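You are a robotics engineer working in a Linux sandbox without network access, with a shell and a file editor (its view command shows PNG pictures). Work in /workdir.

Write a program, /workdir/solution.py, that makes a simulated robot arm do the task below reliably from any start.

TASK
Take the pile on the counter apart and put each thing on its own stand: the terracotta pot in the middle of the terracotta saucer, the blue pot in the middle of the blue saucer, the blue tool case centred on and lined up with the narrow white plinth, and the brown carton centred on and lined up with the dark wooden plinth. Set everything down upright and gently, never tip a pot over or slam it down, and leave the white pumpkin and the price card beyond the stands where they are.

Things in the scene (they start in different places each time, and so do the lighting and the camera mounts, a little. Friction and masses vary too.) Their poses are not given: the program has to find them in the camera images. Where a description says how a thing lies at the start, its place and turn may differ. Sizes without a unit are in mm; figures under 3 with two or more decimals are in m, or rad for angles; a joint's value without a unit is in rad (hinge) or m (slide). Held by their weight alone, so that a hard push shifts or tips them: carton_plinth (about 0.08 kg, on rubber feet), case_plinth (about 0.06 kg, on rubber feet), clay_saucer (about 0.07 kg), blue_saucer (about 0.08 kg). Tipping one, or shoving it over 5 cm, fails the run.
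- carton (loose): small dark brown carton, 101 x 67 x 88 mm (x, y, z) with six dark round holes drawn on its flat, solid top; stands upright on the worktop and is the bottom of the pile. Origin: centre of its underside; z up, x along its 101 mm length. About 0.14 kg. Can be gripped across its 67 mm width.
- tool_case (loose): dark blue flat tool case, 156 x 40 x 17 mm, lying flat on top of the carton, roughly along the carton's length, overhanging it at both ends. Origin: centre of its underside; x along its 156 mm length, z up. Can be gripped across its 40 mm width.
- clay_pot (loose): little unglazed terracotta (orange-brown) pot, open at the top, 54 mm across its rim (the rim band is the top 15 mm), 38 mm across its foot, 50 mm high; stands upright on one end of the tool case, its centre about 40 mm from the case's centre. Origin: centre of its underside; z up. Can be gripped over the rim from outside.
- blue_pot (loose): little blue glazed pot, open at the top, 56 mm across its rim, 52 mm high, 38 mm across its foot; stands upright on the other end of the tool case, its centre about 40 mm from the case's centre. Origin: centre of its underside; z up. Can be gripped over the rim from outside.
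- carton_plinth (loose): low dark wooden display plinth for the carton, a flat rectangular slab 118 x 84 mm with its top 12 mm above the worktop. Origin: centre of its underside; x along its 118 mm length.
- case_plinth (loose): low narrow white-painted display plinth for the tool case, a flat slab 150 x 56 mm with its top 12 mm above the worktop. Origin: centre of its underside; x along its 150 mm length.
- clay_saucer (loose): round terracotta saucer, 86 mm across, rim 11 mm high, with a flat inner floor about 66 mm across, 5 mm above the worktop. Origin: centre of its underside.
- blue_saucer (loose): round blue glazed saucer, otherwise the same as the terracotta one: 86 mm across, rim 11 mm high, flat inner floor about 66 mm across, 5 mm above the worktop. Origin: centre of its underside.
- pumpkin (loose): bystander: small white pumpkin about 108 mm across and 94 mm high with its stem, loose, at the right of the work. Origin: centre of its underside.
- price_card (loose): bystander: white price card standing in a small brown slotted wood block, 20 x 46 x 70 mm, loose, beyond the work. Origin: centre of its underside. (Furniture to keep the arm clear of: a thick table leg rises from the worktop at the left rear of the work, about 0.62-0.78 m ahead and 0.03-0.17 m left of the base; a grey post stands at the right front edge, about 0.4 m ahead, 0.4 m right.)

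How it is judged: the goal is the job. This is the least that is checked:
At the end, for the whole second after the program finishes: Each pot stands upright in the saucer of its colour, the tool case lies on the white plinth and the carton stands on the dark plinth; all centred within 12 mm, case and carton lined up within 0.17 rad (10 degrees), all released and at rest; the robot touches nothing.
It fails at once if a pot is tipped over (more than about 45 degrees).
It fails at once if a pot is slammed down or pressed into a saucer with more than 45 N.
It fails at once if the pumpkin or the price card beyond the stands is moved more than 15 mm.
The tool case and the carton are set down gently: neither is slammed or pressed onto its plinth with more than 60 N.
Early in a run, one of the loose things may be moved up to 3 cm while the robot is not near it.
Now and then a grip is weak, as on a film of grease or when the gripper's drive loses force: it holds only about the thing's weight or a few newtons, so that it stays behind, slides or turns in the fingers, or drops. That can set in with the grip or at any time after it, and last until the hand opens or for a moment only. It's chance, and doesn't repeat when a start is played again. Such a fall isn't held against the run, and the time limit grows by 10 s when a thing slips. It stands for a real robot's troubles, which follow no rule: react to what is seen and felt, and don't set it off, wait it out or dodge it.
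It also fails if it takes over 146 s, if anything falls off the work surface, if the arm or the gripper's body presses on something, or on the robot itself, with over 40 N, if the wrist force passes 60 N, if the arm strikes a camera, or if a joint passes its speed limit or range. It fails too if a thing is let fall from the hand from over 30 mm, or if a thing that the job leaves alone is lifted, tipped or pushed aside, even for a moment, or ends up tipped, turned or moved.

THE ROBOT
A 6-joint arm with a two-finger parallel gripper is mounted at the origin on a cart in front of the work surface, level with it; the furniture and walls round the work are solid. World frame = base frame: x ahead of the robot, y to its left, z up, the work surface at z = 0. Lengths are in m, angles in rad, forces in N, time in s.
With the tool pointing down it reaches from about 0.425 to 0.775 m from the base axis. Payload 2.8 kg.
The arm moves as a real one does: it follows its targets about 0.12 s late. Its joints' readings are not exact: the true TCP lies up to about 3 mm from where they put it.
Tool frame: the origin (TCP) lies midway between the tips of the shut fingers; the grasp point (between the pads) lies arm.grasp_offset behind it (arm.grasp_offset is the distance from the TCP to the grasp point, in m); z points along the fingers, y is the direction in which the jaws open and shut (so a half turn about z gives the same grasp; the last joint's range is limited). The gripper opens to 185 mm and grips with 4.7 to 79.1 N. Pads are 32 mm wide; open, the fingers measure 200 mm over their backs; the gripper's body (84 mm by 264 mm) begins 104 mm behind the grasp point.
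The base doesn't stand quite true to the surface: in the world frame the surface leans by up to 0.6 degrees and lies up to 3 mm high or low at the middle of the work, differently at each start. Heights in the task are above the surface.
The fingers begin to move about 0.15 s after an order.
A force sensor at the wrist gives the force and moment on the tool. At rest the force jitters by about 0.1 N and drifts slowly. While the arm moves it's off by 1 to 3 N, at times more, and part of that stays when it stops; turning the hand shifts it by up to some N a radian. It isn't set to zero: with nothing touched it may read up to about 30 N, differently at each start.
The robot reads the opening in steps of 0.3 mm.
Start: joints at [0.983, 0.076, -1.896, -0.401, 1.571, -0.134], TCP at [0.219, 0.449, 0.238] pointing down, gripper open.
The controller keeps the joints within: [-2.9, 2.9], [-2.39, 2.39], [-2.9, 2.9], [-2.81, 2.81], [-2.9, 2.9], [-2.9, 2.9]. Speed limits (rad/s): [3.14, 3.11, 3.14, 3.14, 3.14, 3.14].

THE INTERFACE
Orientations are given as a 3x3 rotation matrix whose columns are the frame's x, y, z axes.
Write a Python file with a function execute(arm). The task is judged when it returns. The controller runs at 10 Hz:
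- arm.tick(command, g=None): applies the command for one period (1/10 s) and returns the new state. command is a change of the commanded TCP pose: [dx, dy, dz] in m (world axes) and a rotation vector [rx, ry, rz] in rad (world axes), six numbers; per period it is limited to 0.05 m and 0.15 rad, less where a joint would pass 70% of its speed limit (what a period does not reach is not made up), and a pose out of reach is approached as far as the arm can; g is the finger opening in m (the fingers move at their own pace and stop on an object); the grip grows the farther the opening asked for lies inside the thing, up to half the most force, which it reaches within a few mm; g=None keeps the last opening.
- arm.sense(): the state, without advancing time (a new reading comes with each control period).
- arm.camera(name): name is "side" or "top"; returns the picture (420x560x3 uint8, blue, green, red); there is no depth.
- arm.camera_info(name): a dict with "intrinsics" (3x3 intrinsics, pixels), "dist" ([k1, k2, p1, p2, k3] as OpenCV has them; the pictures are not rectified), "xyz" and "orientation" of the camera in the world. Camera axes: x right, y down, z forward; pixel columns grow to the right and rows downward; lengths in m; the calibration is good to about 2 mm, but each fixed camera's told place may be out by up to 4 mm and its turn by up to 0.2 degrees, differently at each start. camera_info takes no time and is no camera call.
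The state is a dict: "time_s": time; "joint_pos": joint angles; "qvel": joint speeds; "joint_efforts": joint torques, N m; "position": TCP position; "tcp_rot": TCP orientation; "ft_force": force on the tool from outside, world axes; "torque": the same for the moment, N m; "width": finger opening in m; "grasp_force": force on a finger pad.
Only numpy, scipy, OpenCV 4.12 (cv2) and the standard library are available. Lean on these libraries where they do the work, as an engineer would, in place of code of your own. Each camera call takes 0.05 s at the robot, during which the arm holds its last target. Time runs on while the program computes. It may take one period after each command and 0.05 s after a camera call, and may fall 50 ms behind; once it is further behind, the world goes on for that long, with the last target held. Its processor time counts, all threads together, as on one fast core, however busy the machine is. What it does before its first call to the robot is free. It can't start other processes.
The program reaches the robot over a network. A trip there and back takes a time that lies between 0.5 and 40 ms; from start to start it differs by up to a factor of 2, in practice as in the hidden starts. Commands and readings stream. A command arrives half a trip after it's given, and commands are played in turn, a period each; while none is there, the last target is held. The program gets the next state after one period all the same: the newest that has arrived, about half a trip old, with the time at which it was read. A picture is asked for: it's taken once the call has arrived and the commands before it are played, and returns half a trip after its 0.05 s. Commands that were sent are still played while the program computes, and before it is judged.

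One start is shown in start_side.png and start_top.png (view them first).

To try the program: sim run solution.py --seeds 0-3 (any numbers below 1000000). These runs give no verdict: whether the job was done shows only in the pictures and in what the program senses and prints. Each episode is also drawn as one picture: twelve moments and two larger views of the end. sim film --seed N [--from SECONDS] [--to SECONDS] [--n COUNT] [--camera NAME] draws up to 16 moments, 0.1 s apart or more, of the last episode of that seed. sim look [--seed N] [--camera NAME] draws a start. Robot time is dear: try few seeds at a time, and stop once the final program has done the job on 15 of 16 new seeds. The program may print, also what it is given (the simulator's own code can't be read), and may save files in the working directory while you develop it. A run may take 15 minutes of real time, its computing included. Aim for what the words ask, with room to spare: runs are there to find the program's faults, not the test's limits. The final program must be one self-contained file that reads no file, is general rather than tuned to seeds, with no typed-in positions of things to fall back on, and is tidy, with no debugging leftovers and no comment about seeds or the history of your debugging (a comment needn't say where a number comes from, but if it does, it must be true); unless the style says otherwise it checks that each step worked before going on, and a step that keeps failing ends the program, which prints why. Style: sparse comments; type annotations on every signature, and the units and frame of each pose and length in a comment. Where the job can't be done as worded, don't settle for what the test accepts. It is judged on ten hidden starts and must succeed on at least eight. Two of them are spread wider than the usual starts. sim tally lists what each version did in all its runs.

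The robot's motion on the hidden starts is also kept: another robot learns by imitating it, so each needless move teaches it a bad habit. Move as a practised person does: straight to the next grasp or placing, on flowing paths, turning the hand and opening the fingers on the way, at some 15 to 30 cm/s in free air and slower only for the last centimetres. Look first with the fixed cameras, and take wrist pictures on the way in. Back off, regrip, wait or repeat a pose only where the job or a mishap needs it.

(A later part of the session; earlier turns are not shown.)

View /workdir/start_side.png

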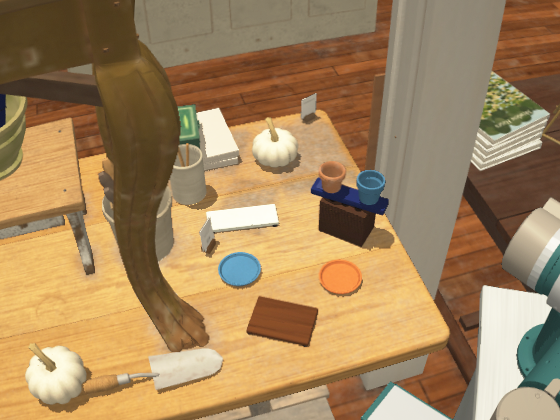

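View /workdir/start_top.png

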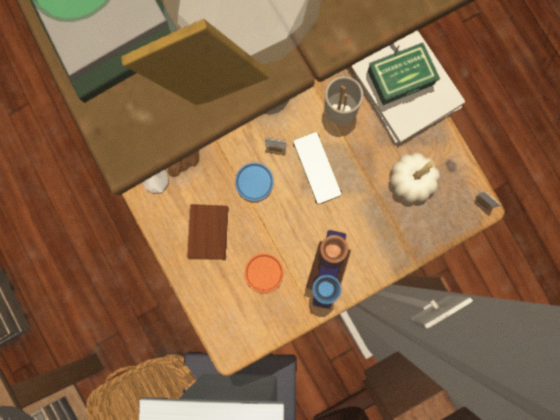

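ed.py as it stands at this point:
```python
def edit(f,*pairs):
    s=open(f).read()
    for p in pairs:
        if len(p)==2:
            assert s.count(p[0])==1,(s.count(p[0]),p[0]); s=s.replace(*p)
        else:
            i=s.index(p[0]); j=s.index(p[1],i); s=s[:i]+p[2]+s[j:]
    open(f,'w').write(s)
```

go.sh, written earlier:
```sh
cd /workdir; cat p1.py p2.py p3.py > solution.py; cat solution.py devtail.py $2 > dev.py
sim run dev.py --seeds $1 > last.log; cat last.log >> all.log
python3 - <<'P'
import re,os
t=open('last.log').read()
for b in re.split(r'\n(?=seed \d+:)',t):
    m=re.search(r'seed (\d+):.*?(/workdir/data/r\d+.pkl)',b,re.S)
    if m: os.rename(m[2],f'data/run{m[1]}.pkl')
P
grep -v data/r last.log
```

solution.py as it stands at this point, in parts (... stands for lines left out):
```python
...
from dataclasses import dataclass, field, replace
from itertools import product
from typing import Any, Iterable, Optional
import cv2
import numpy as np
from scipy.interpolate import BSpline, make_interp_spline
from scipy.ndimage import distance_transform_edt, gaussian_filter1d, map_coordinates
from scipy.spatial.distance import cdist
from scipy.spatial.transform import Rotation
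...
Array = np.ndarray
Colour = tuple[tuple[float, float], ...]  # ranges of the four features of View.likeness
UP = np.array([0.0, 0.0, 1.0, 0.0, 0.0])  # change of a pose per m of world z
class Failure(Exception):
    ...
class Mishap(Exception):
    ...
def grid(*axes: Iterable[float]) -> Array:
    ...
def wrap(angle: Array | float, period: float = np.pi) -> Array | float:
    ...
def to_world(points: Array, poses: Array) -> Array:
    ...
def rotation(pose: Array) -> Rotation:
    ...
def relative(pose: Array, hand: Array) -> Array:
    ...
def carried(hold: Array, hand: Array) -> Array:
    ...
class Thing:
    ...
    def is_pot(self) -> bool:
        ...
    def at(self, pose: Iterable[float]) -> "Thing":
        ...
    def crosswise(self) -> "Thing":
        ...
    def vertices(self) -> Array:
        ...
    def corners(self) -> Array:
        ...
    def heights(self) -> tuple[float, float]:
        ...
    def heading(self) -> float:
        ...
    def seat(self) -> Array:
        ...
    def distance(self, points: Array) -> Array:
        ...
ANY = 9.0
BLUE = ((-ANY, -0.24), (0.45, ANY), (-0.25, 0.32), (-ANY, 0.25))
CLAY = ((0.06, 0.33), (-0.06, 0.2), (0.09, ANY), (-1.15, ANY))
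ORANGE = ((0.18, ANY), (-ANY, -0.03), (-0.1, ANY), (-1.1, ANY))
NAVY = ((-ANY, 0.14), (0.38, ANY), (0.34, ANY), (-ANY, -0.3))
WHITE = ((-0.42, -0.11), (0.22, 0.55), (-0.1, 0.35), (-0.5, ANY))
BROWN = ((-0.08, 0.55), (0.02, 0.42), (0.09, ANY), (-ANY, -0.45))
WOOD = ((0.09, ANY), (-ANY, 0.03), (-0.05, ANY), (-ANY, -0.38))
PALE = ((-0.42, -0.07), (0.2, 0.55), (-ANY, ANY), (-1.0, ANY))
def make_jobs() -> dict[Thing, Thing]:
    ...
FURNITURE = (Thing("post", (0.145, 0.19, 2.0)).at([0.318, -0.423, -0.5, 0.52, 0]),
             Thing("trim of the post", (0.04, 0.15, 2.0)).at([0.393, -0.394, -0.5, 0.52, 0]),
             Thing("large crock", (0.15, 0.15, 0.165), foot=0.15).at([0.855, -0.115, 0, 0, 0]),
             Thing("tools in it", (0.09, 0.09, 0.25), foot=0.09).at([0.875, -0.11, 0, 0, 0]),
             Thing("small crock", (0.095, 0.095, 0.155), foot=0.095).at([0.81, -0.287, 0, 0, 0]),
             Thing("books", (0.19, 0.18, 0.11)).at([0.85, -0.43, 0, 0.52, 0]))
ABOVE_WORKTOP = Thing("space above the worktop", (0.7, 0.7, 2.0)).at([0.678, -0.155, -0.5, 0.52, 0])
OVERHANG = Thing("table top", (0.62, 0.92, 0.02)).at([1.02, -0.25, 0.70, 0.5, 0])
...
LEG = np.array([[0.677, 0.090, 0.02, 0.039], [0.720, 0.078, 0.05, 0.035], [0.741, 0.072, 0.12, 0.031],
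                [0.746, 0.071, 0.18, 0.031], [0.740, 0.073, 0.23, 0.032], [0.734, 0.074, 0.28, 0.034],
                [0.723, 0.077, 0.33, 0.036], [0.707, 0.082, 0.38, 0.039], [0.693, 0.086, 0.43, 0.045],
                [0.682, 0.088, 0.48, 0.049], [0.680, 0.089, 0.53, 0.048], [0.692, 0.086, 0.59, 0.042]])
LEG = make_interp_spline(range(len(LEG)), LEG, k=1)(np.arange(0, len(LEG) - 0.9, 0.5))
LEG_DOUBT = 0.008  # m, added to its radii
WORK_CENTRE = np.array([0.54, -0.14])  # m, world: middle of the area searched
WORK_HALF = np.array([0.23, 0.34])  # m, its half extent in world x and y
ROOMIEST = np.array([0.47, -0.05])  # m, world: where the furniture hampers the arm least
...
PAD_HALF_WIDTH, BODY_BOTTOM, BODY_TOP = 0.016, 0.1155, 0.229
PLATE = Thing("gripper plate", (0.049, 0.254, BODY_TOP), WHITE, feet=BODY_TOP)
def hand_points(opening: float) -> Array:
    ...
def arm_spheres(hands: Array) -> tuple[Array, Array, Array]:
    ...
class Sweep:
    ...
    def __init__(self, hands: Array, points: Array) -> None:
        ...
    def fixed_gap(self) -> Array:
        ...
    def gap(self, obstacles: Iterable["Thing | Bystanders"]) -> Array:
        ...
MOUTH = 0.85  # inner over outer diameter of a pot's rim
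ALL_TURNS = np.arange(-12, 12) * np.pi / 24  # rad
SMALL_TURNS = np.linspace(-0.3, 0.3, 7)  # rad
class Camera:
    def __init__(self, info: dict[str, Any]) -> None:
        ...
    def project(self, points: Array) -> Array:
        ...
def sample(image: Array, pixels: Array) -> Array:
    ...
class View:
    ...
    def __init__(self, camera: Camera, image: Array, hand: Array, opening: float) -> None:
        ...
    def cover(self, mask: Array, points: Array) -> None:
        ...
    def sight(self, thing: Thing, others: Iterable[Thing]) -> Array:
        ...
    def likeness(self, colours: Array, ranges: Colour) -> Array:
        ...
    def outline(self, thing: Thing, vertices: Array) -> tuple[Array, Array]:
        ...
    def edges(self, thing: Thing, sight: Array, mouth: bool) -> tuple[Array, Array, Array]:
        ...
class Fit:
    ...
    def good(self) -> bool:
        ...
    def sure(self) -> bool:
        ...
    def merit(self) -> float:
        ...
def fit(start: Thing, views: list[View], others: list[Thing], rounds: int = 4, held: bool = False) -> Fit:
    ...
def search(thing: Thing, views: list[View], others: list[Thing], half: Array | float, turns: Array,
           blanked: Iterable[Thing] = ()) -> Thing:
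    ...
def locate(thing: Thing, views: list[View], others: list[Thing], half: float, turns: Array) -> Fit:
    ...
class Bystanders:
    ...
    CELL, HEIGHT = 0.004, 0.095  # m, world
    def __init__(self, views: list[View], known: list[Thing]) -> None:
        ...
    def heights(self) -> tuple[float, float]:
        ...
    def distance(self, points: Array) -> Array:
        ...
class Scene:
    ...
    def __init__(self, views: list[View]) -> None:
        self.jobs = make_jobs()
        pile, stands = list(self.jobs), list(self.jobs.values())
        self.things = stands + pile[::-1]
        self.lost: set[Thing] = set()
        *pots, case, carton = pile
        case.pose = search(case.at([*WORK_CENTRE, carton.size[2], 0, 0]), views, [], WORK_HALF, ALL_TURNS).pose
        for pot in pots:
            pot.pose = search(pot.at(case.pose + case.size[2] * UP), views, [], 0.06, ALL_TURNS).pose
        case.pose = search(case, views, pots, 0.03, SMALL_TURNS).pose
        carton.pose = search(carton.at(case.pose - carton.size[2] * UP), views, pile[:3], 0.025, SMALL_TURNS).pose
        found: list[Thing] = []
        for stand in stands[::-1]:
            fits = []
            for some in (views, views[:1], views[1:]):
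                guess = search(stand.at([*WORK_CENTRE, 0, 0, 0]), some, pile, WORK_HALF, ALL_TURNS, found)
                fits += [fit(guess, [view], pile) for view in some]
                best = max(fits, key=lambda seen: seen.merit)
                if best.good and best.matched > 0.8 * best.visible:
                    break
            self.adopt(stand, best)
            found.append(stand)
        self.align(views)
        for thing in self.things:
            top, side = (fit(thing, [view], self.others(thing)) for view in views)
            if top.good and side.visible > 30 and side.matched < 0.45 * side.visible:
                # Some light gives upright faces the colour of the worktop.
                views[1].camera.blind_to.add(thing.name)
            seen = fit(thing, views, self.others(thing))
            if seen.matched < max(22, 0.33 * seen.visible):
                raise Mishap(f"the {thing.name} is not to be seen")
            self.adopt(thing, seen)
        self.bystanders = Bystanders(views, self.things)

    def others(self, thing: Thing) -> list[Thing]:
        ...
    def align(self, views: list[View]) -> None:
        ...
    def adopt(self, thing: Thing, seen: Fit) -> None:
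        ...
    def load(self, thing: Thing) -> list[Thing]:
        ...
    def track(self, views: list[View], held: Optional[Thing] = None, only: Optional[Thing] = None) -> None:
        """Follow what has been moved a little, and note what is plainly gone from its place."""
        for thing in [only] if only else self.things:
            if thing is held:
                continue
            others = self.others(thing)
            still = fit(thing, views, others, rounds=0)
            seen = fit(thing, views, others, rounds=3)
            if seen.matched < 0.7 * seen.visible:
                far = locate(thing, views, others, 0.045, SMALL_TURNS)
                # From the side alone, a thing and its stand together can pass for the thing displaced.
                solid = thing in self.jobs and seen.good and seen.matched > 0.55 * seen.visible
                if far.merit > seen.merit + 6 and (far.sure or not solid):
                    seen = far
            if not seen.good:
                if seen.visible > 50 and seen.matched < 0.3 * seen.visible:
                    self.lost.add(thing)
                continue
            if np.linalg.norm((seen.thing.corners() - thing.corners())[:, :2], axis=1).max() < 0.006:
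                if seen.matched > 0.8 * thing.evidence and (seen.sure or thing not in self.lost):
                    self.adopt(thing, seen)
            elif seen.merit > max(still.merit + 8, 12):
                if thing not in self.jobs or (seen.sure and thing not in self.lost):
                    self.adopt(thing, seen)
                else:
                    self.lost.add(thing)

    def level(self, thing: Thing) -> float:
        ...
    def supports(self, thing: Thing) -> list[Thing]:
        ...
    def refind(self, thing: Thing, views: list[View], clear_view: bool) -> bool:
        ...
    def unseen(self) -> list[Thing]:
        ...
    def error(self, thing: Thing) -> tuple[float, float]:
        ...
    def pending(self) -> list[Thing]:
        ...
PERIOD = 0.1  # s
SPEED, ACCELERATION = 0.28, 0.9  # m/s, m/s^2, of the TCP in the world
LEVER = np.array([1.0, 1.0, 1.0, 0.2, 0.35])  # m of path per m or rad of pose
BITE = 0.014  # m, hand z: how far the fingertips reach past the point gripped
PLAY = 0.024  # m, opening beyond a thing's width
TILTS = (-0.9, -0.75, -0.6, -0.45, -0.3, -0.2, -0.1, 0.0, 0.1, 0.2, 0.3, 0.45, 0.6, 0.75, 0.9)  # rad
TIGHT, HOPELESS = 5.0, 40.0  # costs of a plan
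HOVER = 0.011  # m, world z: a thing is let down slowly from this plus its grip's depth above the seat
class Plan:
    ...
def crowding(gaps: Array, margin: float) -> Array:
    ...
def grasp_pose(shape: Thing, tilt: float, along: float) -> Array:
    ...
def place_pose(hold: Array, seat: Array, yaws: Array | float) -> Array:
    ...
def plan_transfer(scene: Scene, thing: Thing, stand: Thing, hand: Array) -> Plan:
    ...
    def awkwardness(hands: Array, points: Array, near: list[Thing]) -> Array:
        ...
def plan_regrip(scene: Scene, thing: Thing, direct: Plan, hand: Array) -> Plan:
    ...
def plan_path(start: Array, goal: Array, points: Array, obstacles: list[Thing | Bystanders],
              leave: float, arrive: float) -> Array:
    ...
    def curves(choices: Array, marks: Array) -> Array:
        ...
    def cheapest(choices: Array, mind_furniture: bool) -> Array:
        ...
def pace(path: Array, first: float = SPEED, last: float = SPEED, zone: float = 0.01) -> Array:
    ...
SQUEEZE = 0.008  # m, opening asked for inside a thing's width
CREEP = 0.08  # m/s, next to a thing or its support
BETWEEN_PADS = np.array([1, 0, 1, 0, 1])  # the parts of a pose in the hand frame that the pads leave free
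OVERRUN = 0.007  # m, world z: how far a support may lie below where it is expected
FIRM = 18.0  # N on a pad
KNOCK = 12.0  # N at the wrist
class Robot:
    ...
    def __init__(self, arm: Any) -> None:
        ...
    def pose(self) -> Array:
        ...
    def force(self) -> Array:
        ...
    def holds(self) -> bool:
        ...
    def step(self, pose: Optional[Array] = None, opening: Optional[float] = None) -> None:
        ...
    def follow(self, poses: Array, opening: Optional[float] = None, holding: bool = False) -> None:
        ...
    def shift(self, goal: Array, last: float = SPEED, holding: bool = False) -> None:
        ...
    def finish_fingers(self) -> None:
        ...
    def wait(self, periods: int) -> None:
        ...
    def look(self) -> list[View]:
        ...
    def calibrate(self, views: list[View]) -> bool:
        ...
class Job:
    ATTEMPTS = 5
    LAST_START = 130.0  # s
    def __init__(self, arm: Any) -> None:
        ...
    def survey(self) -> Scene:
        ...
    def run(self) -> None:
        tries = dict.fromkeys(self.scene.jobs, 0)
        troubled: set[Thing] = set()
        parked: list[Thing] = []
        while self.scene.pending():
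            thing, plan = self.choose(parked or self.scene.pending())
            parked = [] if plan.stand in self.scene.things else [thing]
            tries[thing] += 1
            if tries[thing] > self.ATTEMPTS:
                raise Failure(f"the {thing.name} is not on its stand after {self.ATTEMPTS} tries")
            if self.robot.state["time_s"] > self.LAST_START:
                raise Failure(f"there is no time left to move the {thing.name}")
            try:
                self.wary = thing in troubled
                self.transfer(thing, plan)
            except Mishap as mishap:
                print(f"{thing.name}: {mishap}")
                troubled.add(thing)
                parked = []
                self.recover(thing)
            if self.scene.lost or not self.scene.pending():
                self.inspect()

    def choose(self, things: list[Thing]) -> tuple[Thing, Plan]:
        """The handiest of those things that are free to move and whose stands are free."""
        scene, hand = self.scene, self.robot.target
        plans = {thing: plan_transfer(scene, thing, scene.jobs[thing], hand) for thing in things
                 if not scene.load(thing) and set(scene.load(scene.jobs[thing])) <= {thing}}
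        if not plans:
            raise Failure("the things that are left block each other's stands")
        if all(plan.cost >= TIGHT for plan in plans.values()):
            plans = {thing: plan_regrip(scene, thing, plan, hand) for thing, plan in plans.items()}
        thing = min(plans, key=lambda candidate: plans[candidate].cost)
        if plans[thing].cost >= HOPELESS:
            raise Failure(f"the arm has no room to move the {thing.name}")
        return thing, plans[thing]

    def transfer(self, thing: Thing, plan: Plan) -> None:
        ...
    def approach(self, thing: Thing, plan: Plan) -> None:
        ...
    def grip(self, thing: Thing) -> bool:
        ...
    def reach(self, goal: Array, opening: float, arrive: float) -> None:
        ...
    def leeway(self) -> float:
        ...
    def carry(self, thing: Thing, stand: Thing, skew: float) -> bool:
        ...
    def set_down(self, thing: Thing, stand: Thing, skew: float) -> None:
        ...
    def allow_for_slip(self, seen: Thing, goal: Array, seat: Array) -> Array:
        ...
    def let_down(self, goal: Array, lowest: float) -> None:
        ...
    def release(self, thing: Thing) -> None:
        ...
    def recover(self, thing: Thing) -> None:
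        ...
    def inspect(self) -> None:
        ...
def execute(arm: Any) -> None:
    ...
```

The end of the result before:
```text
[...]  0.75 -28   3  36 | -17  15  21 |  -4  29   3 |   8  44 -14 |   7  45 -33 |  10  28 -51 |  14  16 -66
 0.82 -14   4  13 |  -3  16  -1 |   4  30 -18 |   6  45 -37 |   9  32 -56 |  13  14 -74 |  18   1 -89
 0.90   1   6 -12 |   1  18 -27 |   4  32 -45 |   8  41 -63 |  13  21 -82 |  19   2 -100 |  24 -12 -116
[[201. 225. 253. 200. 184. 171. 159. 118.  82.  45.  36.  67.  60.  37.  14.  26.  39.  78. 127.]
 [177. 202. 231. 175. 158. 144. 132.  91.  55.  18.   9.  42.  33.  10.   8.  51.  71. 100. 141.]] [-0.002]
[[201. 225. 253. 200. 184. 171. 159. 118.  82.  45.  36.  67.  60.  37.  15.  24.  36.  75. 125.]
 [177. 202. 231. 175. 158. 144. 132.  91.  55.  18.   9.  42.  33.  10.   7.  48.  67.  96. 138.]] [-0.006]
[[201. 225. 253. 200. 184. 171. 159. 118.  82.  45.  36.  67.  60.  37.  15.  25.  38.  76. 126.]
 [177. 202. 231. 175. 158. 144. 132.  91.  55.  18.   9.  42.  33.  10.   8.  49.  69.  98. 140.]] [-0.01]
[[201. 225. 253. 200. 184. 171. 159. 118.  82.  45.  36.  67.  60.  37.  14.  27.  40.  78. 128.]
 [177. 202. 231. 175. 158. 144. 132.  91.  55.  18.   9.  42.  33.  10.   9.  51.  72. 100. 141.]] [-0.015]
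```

```bash
cd /workdir && awk 'length>120' solution.py; bash go.sh 101,325
```

```text
seed 101: ran (50.91 s, 7.6 s of it while the program computed)
  peaks (forces smoothed over 0.04 s; joint_speed as a share of its limit): {'wrist_N': 17.0, 'joint_speed': 0.54}
  printed:
    0.0 pick terracotta pot cost 0.1 [ 0.701 -0.13   0.132  0.2    0.   ] w 0.054 terracotta saucer
    4.7 calib True [ 0.8 -0.9  2.4]
    4.7 track [('white plinth', [-24.0, -16.0, -2.0], 172)] 
    10.3   down [ 0.498 -0.243  0.033  0.2   -0.003] G 40 dz -0.8 Fmax 7.6
    10.6 pick blue pot cost 0.0 [ 0.627 -0.157  0.134  0.2    0.   ] w 0.056 blue saucer
    16.4   down [ 0.517 -0.129  0.036  0.2   -0.003] G 40 dz 1.5 Fmax 6.4
    16.7 pick tool case cost 9.6 [ 0.67  -0.142  0.103  0.347 -0.75 ] w 0.04 free spot
    25.7   down [ 0.582  0.04   0.016  1.776 -0.753] G 40 dz -0.8 Fmax 4.8
    26.0 track [('tool case', [3.0, -3.0, 4.0], 144)] 
    26.0 pick tool case cost 5.6 [ 0.593 -0.001  0.013 -1.361  0.6  ] w 0.04 white plinth
    38.2 track [('white plinth', [-0.0, 3.0, -40.0], 42)] 
    40.0   down [ 0.521 -0.367  0.026  0.166  0.598] G 40 dz 0.1 Fmax 5.9
    40.3 pick carton cost 0.3 [ 0.668 -0.142  0.054  0.287  0.   ] w 0.067 dark plinth
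    43.3 track [('white plinth', [0.0, -3.0, 27.0], 102)] 
    47.9   down [ 0.476  0.017  0.068  0.019 -0.004] G 40 dz -3.1 Fmax 11.3
    48.2 track [('carton', [3.0, 0.0, 6.0], 70)] 
    terracotta pot: on its stand, 1.6 mm and 0.00 rad off
    blue pot: on its stand, 2.6 mm and 0.00 rad off
    tool case: on its stand, 2.0 mm and 0.01 rad off
    carton: on its stand, 2.5 mm and 0.01 rad off
seed 325: ran (39.51 s, 1.8 s of it while the program computed)
  peaks (forces smoothed over 0.04 s; joint_speed as a share of its limit): {'wrist_N': 23.47, 'joint_speed': 0.4}
  printed:
    0.0 pick terracotta pot cost 0.2 [ 0.549 -0.12   0.132  0.2    0.   ] w 0.054 terracotta saucer
    4.0 calib True [ 0.7 -2.4  2.8]
    4.0 track [('white plinth', [0.0, 6.0, -1.0], 120)] 
    8.9   down [ 0.418 -0.075  0.033  0.2   -0.003] G 40 dz -0.4 Fmax 8.1
    9.2 track [('white plinth', [-18.0, 3.0, -0.0], 142)] 
    9.2 pick blue pot cost 0.2 [ 0.624 -0.101  0.134  0.4    0.1  ] w 0.056 blue saucer
    15.6   down [ 0.65  -0.298  0.035  0.4    0.097] G 40 dz 1.3 Fmax 4.7
    15.9 pick tool case cost 2.1 [ 0.627 -0.099  0.094  0.279 -0.1  ] w 0.04 white plinth
    22.3   down [ 0.524 -0.295  0.019 -0.144 -0.103] G 40 dz -0.8 Fmax 8.8
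    22.6 track [] LOST tool case
    23.7 track [] LOST tool case
    23.7 refind tool case False [ 0.482 -0.289  0.012 -0.144  0.   ] 0
    23.7 LOOKOUT
    28.2 pick carton cost 0.8 [ 0.586 -0.108  0.055  0.265  0.3  ] w 0.067 dark plinth
    36.4   down [ 0.393 -0.188  0.068  0.031  0.297] G 40 dz -2.3 Fmax 16.3
    36.7 track [('carton', [-1.0, -4.0, 3.0], 69)] 
    terracotta pot: on its stand, 1.4 mm and 0.00 rad off
    blue pot: on its stand, 0.8 mm and 0.00 rad off
    tool case: on its stand, 1.2 mm and 0.00 rad off
    carton: on its stand, 4.5 mm and 0.00 rad off
seed 101 drawn, picture: /workdir/pics/film_178_101.png
seed 325 drawn, picture: /workdir/pics/film_178_325.png
2 run
```

```bash
cd /workdir && cat > rp4.py <<'E'
exec(open('rp.py').read().split('f=S.fit')[0])
import cv2
a=A(int(sys.argv[1])); t0,t1=map(float,sys.argv[2:4]); name=sys.argv[4]; f=S.fit; out=[]
def fit(t,v,o,rounds=4,held=False):
    r=f(t,v,o,rounds,held)
    if t0<a.s['time_s']<t1 and t.name==name:
        print(round(a.s['time_s'],1),rounds,r.matched,r.visible,r.overhead,r.thing.pose)
        if rounds==0:
          row=[]
          for w in v:
            lk=cv2.cvtColor(np.uint8(255*w.likeness(w.image,t.colour)),cv2.COLOR_GRAY2BGR); lk[w.sight(t,o)==0,0]=128; q=w.camera.project(t.corners()); u,y=q.mean(0).astype(int)
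            for m in (w.image,lk):
                z=cv2.resize(m[y-50:y+50,u-50:u+50],None,fx=3,fy=3,interpolation=0); cv2.polylines(z,[cv2.convexHull(np.int32((q-[u-50,y-50]+.5)*3))],True,(0,255,0)); row.append(z)
          out.append(np.hstack(row))
    return r
S.fit=fit
try: S.Job(a).run()
except Exception as e: print('END',repr(e))
cv2.imwrite('o.png',np.vstack(out))
E
python3 rp4.py 325 22 25 'tool case'
```

View /workdir/o.png

```text
22.7 0 31 59 0 [ 0.482 -0.289  0.012 -0.144  0.   ]
22.7 3 40 58 2 [ 0.485 -0.292  0.011 -0.18   0.   ]
22.7 4 40 58 2 [ 0.485 -0.292  0.011 -0.192  0.   ]
23.9 0 51 80 0 [ 0.482 -0.289  0.012 -0.144  0.   ]
23.9 3 51 79 0 [ 0.483 -0.292  0.01  -0.165  0.   ]
23.9 4 51 79 0 [ 0.483 -0.293  0.01  -0.163  0.   ]
23.9 4 51 79 0 [ 0.483 -0.293  0.01  -0.164  0.   ]
23.9 4 57 79 0 [ 0.484 -0.291  0.01  -0.186  0.   ]
23.9 4 0 61 0 [ 0.692  0.1    0.    -0.485  0.   ]
23.9 4 14 67 0 [ 0.457 -0.274  0.001 -0.476  0.   ]
```

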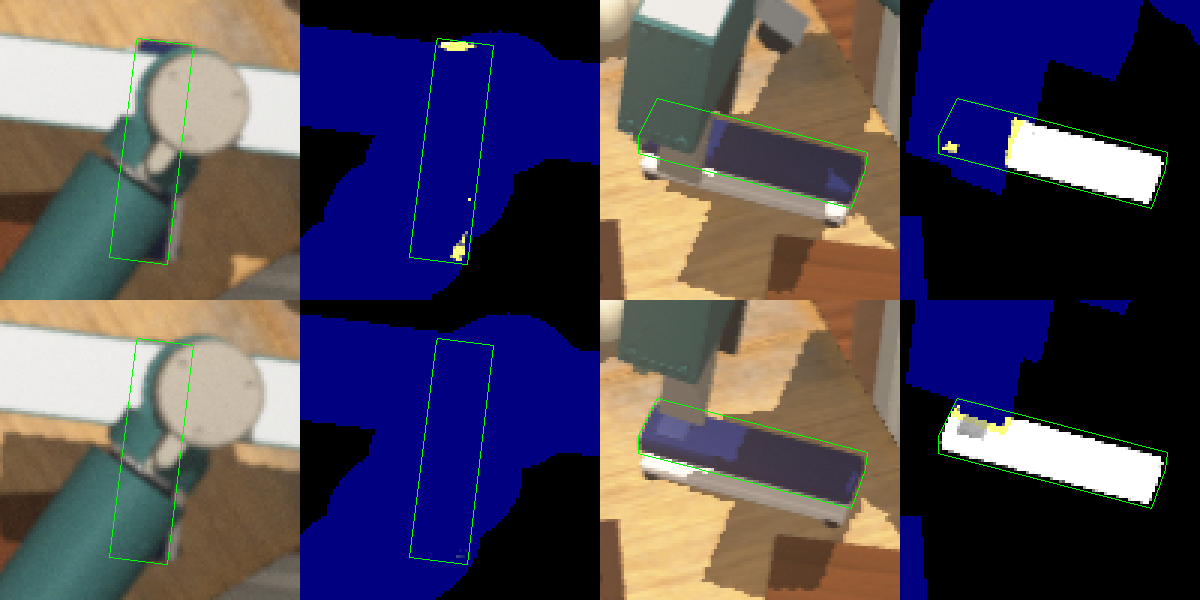

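```bash
cd /workdir && python3 - <<'E'
from ed import edit
edit('p2.py',('''            if np.linalg.norm((seen.thing.corners() - thing.corners())[:, :2], axis=1).max() < 0.006:
''','''            shift = np.linalg.norm((seen.thing.corners() - thing.corners())[:, :2], axis=1).max()  # m, world
            if shift < 0.006:
'''),('''                    self.adopt(thing, seen)
                else:
                    self.lost.add(thing)
''','''                    self.adopt(thing, seen)
                elif shift > 0.012:
                    self.lost.add(thing)
'''))
edit('p3.py',('self.choose(parked or self.scene.pending())','self.choose(parked)'),
('''    def choose(self, things: list[Thing]) -> tuple[Thing, Plan]:
        """The handiest of those things that are free to move and whose stands are free."""''','''    def choose(self, parked: list[Thing]) -> tuple[Thing, Plan]:
        """The thing just set down for a regrip, or else the handiest that is free and has a free stand."""'''),
('hand) for thing in things\n','hand) for thing in parked or scene.pending()\n'),
('if all(plan.cost >= TIGHT for','if all(plan.cost >= (HOPELESS if parked else TIGHT) for'))
E
cat p1.py p2.py p3.py > solution.py; awk 'length>120' solution.py; sim run solution.py --seeds 400-403 | tee -a final.log
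```

```text
seed 400: ran (32.69 s, 1.1 s of it while the program computed)
  peaks (forces smoothed over 0.04 s; joint_speed as a share of its limit): {'wrist_N': 12.38, 'joint_speed': 0.31}
  printed:
    terracotta pot: on its stand, 2.8 mm and 0.00 rad off
    blue pot: on its stand, 3.3 mm and 0.00 rad off
    tool case: on its stand, 3.0 mm and 0.00 rad off
    carton: on its stand, 1.7 mm and 0.00 rad off
seed 401: ran (36.57 s, 1.37 s of it while the program computed)
  peaks (forces smoothed over 0.04 s; joint_speed as a share of its limit): {'wrist_N': 12.64, 'joint_speed': 0.38}
  printed:
    terracotta pot: on its stand, 2.2 mm and 0.00 rad off
    blue pot: on its stand, 2.4 mm and 0.00 rad off
    tool case: on its stand, 1.3 mm and 0.01 rad off
    carton: on its stand, 6.7 mm and 0.01 rad off
seed 402: ran (31.04 s, 1.16 s of it while the program computed)
  peaks (forces smoothed over 0.04 s; joint_speed as a share of its limit): {'wrist_N': 18.25, 'joint_speed': 0.27}
  printed:
    terracotta pot: on its stand, 2.6 mm and 0.00 rad off
    blue pot: on its stand, 2.7 mm and 0.00 rad off
    tool case: on its stand, 1.2 mm and 0.01 rad off
    carton: on its stand, 4.7 mm and 0.02 rad off
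seed 403: ran (32.4 s, 1.13 s of it while the program computed)
  peaks (forces smoothed over 0.04 s; joint_speed as a share of its limit): {'wrist_N': 17.45, 'joint_speed': 0.36}
  printed:
    terracotta pot: on its stand, 2.7 mm and 0.00 rad off
    blue pot: on its stand, 2.2 mm and 0.00 rad off
    tool case: on its stand, 2.4 mm and 0.01 rad off
    carton: on its stand, 2.6 mm and 0.02 rad off
seed 400 drawn, picture: /workdir/pics/film_182_400.png
seed 401 drawn, picture: /workdir/pics/film_182_401.png
seed 402 drawn, picture: /workdir/pics/film_182_402.png
seed 403 drawn, picture: /workdir/pics/film_182_403.png
4 run
```

```bash
cd /workdir && sim run solution.py --seeds 404-407 | tee -a final.log; cat > ends.py <<'E'
import cv2,glob,sys,numpy as np
o=[]
for s in sys.argv[1:]:
    im=cv2.imread(sorted(glob.glob(f'pics/film_*_{s}.png'))[-1])[675:]
    z=cv2.resize(np.hstack([im[110:400,130:500],im[110:400,740:1080]]),None,fx=1.35,fy=1.35,interpolation=cv2.INTER_CUBIC); cv2.putText(z,s,(5,20),0,.7,(0,255,255),2); o.append(z)
cv2.imwrite('o.png',np.vstack([np.hstack(o[i:i+2]) for i in range(0,len(o),2)]))
E
python3 ends.py 400 401 402 403 404 405 406 407
```

View /workdir/o.png

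```text
seed 404: ran (33.96 s, 1.44 s of it while the program computed)
  peaks (forces smoothed over 0.04 s; joint_speed as a share of its limit): {'wrist_N': 11.02, 'joint_speed': 0.41}
  printed:
    terracotta pot: on its stand, 0.4 mm and 0.00 rad off
    blue pot: on its stand, 2.5 mm and 0.00 rad off
    tool case: on its stand, 2.3 mm and 0.00 rad off
    carton: on its stand, 0.9 mm and 0.01 rad off
seed 405: ran (32.61 s, 1.6 s of it while the program computed)
  peaks (forces smoothed over 0.04 s; joint_speed as a share of its limit): {'wrist_N': 14.57, 'joint_speed': 0.47}
  printed:
    terracotta pot: on its stand, 3.3 mm and 0.00 rad off
    blue pot: on its stand, 2.2 mm and 0.00 rad off
    tool case: on its stand, 2.2 mm and 0.01 rad off
    carton: on its stand, 0.4 mm and 0.02 rad off
seed 406: ran (34.53 s, 1.59 s of it while the program computed)
  peaks (forces smoothed over 0.04 s; joint_speed as a share of its limit): {'wrist_N': 18.55, 'joint_speed': 0.39}
  printed:
    tool case: the grip is weak, gripping again
    terracotta pot: on its stand, 1.2 mm and 0.00 rad off
    blue pot: on its stand, 2.1 mm and 0.00 rad off
    tool case: on its stand, 0.7 mm and 0.00 rad off
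    carton: on its stand, 1.4 mm and 0.02 rad off
seed 407: ran (33.85 s, 1.32 s of it while the program computed)
  peaks (forces smoothed over 0.04 s; joint_speed as a share of its limit): {'wrist_N': 12.82, 'joint_speed': 0.4}
  printed:
    terracotta pot: on its stand, 2.1 mm and 0.00 rad off
    blue pot: on its stand, 2.0 mm and 0.00 rad off
    tool case: on its stand, 2.4 mm and 0.01 rad off
    carton: on its stand, 3.9 mm and 0.02 rad off
seed 404 drawn, picture: /workdir/pics/film_186_404.png
seed 405 drawn, picture: /workdir/pics/film_186_405.png
seed 406 drawn, picture: /workdir/pics/film_186_406.png
seed 407 drawn, picture: /workdir/pics/film_186_407.png
4 run
```

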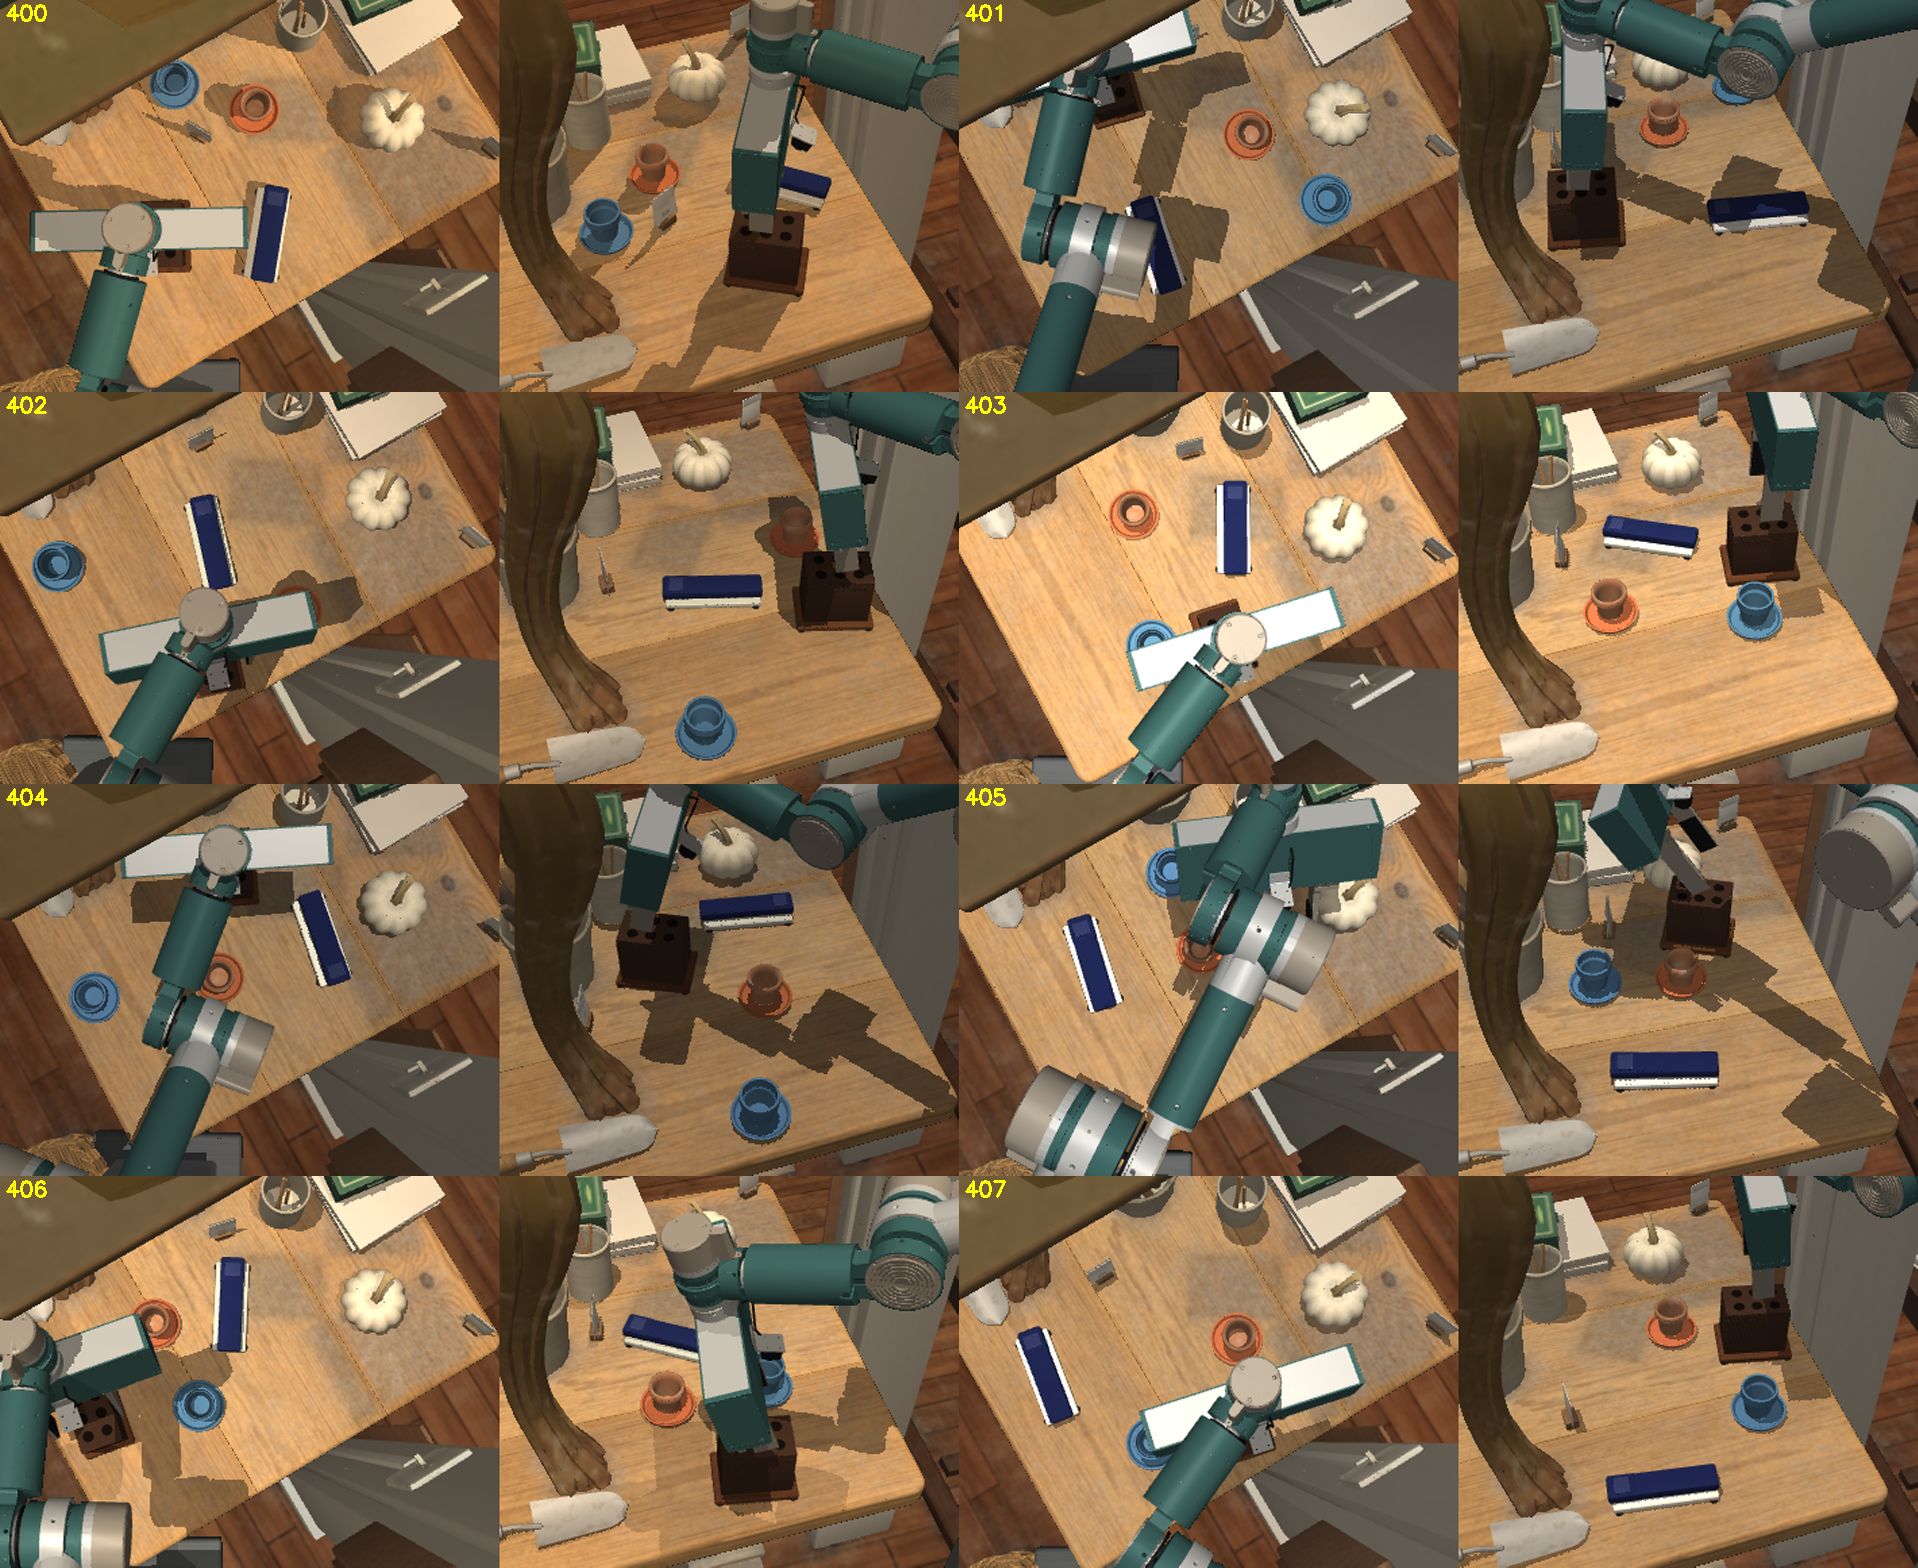

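```bash
cd /workdir && sim run solution.py --seeds 408-411 | tee -a final.log
```

```text
seed 408: ran (34.96 s, 1.55 s of it while the program computed)
  peaks (forces smoothed over 0.04 s; joint_speed as a share of its limit): {'wrist_N': 16.25, 'joint_speed': 0.52}
  printed:
    carton: the grip is weak, gripping again
    terracotta pot: on its stand, 2.2 mm and 0.00 rad off
    blue pot: on its stand, 1.2 mm and 0.00 rad off
    tool case: on its stand, 4.8 mm and 0.02 rad off
    carton: on its stand, 1.3 mm and 0.00 rad off
seed 409: ran (31.78 s, 1.27 s of it while the program computed)
  peaks (forces smoothed over 0.04 s; joint_speed as a share of its limit): {'wrist_N': 7.92, 'joint_speed': 0.47}
  printed:
    terracotta pot: on its stand, 2.2 mm and 0.00 rad off
    blue pot: on its stand, 1.5 mm and 0.00 rad off
    tool case: on its stand, 1.3 mm and 0.02 rad off
    carton: on its stand, 2.8 mm and 0.00 rad off
seed 410: ran (34.73 s, 1.3 s of it while the program computed)
  peaks (forces smoothed over 0.04 s; joint_speed as a share of its limit): {'wrist_N': 12.15, 'joint_speed': 0.41}
  printed:
    tool case: the grip is weak, gripping again
    terracotta pot: on its stand, 2.2 mm and 0.00 rad off
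    blue pot: on its stand, 1.5 mm and 0.00 rad off
    tool case: on its stand, 2.2 mm and 0.00 rad off
    carton: on its stand, 3.5 mm and 0.00 rad off
seed 411: ran (30.97 s, 1.32 s of it while the program computed)
  peaks (forces smoothed over 0.04 s; joint_speed as a share of its limit): {'wrist_N': 9.88, 'joint_speed': 0.46}
  printed:
    terracotta pot: on its stand, 0.8 mm and 0.00 rad off
    blue pot: on its stand, 0.9 mm and 0.00 rad off
    tool case: on its stand, 1.8 mm and 0.00 rad off
    carton: on its stand, 2.2 mm and 0.01 rad off
seed 408 drawn, picture: /workdir/pics/film_190_408.png
seed 409 drawn, picture: /workdir/pics/film_190_409.png
seed 410 drawn, picture: /workdir/pics/film_190_410.png
seed 411 drawn, picture: /workdir/pics/film_190_411.png
4 run
```

```bash
cd /workdir && sim run solution.py --seeds 412-415 | tee -a final.log; python3 ends.py 408 409 410 411 412 413 414 415; sim tally
```

View /workdir/o.png

```text
seed 412: ran (35.02 s, 1.59 s of it while the program computed)
  peaks (forces smoothed over 0.04 s; joint_speed as a share of its limit): {'wrist_N': 12.55, 'joint_speed': 0.43}
  printed:
    terracotta pot: the grip is weak, gripping again
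    blue pot: the grip is weak, gripping again
    terracotta pot: on its stand, 1.5 mm and 0.00 rad off
    blue pot: on its stand, 1.7 mm and 0.00 rad off
    tool case: on its stand, 1.6 mm and 0.01 rad off
    carton: on its stand, 2.1 mm and 0.01 rad off
seed 413: ran (31.12 s, 1.22 s of it while the program computed)
  peaks (forces smoothed over 0.04 s; joint_speed as a share of its limit): {'wrist_N': 15.44, 'joint_speed': 0.37}
  printed:
    terracotta pot: on its stand, 1.7 mm and 0.00 rad off
    blue pot: on its stand, 2.6 mm and 0.00 rad off
    tool case: on its stand, 2.9 mm and 0.01 rad off
    carton: on its stand, 4.1 mm and 0.03 rad off
seed 414: ran (32.05 s, 1.34 s of it while the program computed)
  peaks (forces smoothed over 0.04 s; joint_speed as a share of its limit): {'wrist_N': 9.5, 'joint_speed': 0.35}
  printed:
    terracotta pot: on its stand, 1.1 mm and 0.00 rad off
    blue pot: on its stand, 1.5 mm and 0.00 rad off
    tool case: on its stand, 2.4 mm and 0.02 rad off
    carton: on its stand, 6.0 mm and 0.00 rad off
seed 415: ran (32.17 s, 1.24 s of it while the program computed)
  peaks (forces smoothed over 0.04 s; joint_speed as a share of its limit): {'wrist_N': 11.16, 'joint_speed': 0.26}
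  printed:
    terracotta pot: on its stand, 1.7 mm and 0.00 rad off
    blue pot: on its stand, 2.4 mm and 0.00 rad off
    tool case: on its stand, 1.3 mm and 0.01 rad off
    carton: on its stand, 2.0 mm and 0.01 rad off
seed 412 drawn, picture: /workdir/pics/film_194_412.png
seed 413 drawn, picture: /workdir/pics/film_194_413.png
seed 414 drawn, picture: /workdir/pics/film_194_414.png
seed 415 drawn, picture: /workdir/pics/film_194_415.png
4 run
versions 1-6: 141 runs
version 7, dev.py: 6 runs, on seeds 32,35,44,49,52,59; peak wrist force 19 N, highest fall 0 mm, largest shift of a thing to be left alone 0 mm
version 8, dev.py: 6 runs, on seeds 100-105; peak wrist force 62 N, highest fall 708 mm, largest shift of a thing to be left alone 0 mm
version 9, dev.py: 4 runs, on seeds 101-102,105-106; peak wrist force 0 N, highest fall 0 mm, largest shift of a thing to be left alone 0 mm
version 10, dev.py: 4 runs, on seeds 101-102,105-106; peak wrist force 59 N, highest fall 157 mm, largest shift of a thing to be left alone 21 mm
version 11, dev.py: 4 runs, on seeds 200-203; peak wrist force 19 N, highest fall 0 mm, largest shift of a thing to be left alone 0 mm
version 12, dev.py: 2 runs, on seeds 102,106; peak wrist force 27 N, highest fall 13 mm, largest shift of a thing to be left alone 0 mm
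version 13, solution.py: 4 runs, on seeds 210-213; peak wrist force 15 N, highest fall 0 mm, largest shift of a thing to be left alone 0 mm
version 14, dev.py: 1 runs, on seeds 211; peak wrist force 16 N, highest fall 0 mm, largest shift of a thing to be left alone 0 mm
version 15, dev.py: 1 runs, on seeds 211; peak wrist force 12 N, highest fall 0 mm, largest shift of a thing to be left alone 0 mm
version 16, dev.py: 3 runs, on seeds 330,343,350; peak wrist force 16 N, highest fall 0 mm, largest shift of a thing to be left alone 0 mm
version 17, dev.py: 2 runs, on seeds 101,325; peak wrist force 24 N, highest fall 0 mm, largest shift of a thing to be left alone 0 mm
version 18, solution.py as it stands: 16 runs, on seeds 400-415; peak wrist force 19 N, highest fall 0 mm, largest shift of a thing to be left alone 0 mm
```

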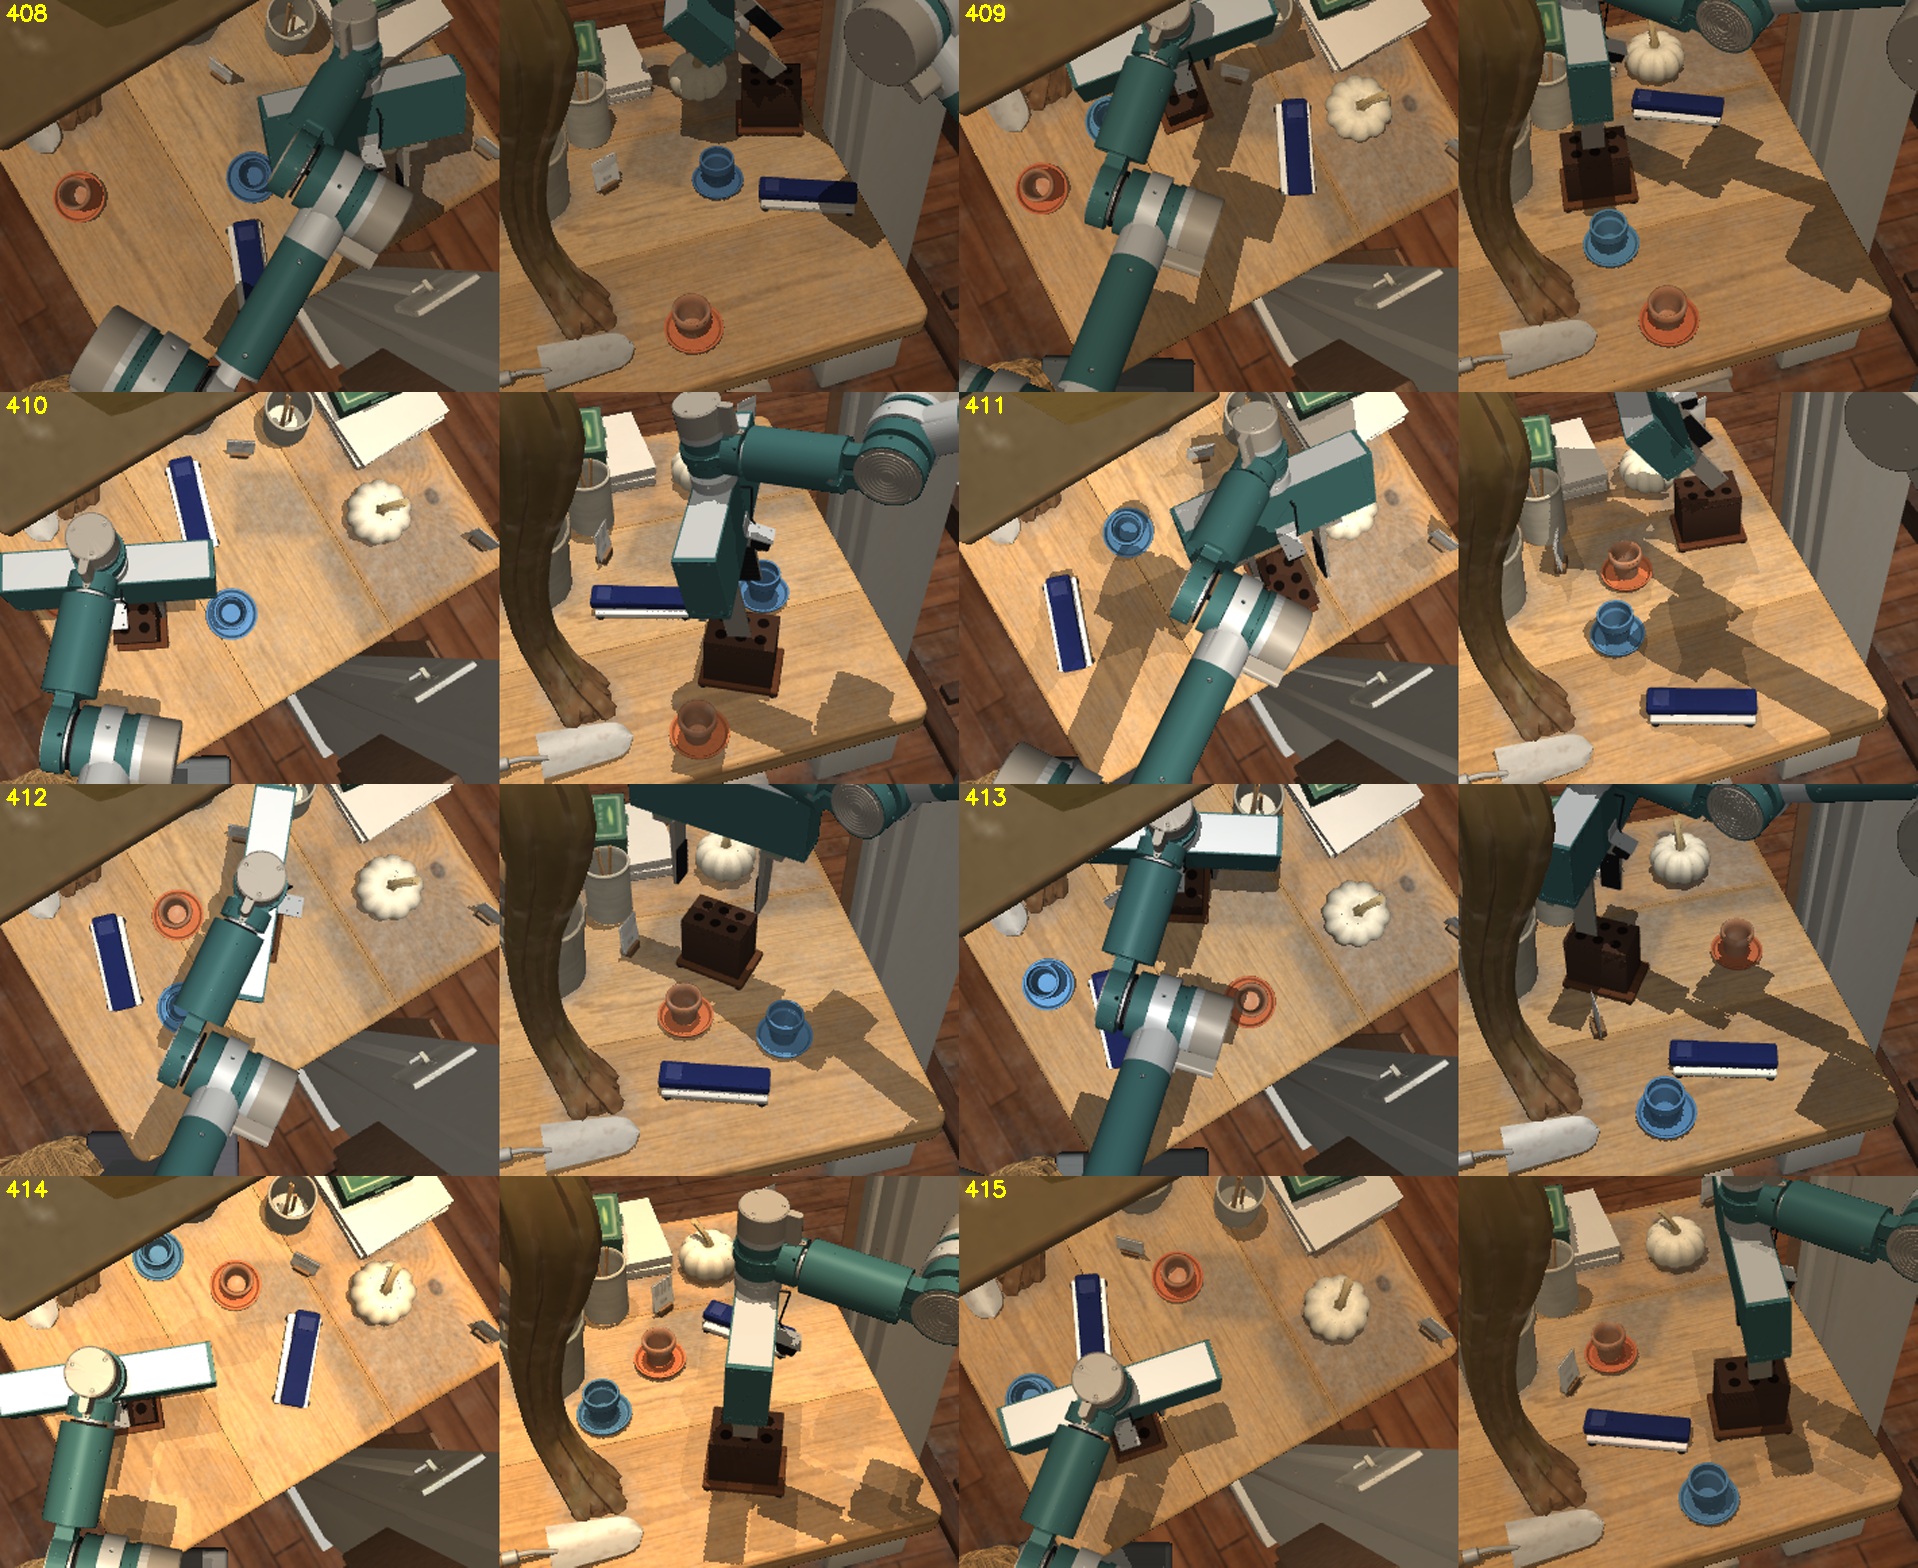

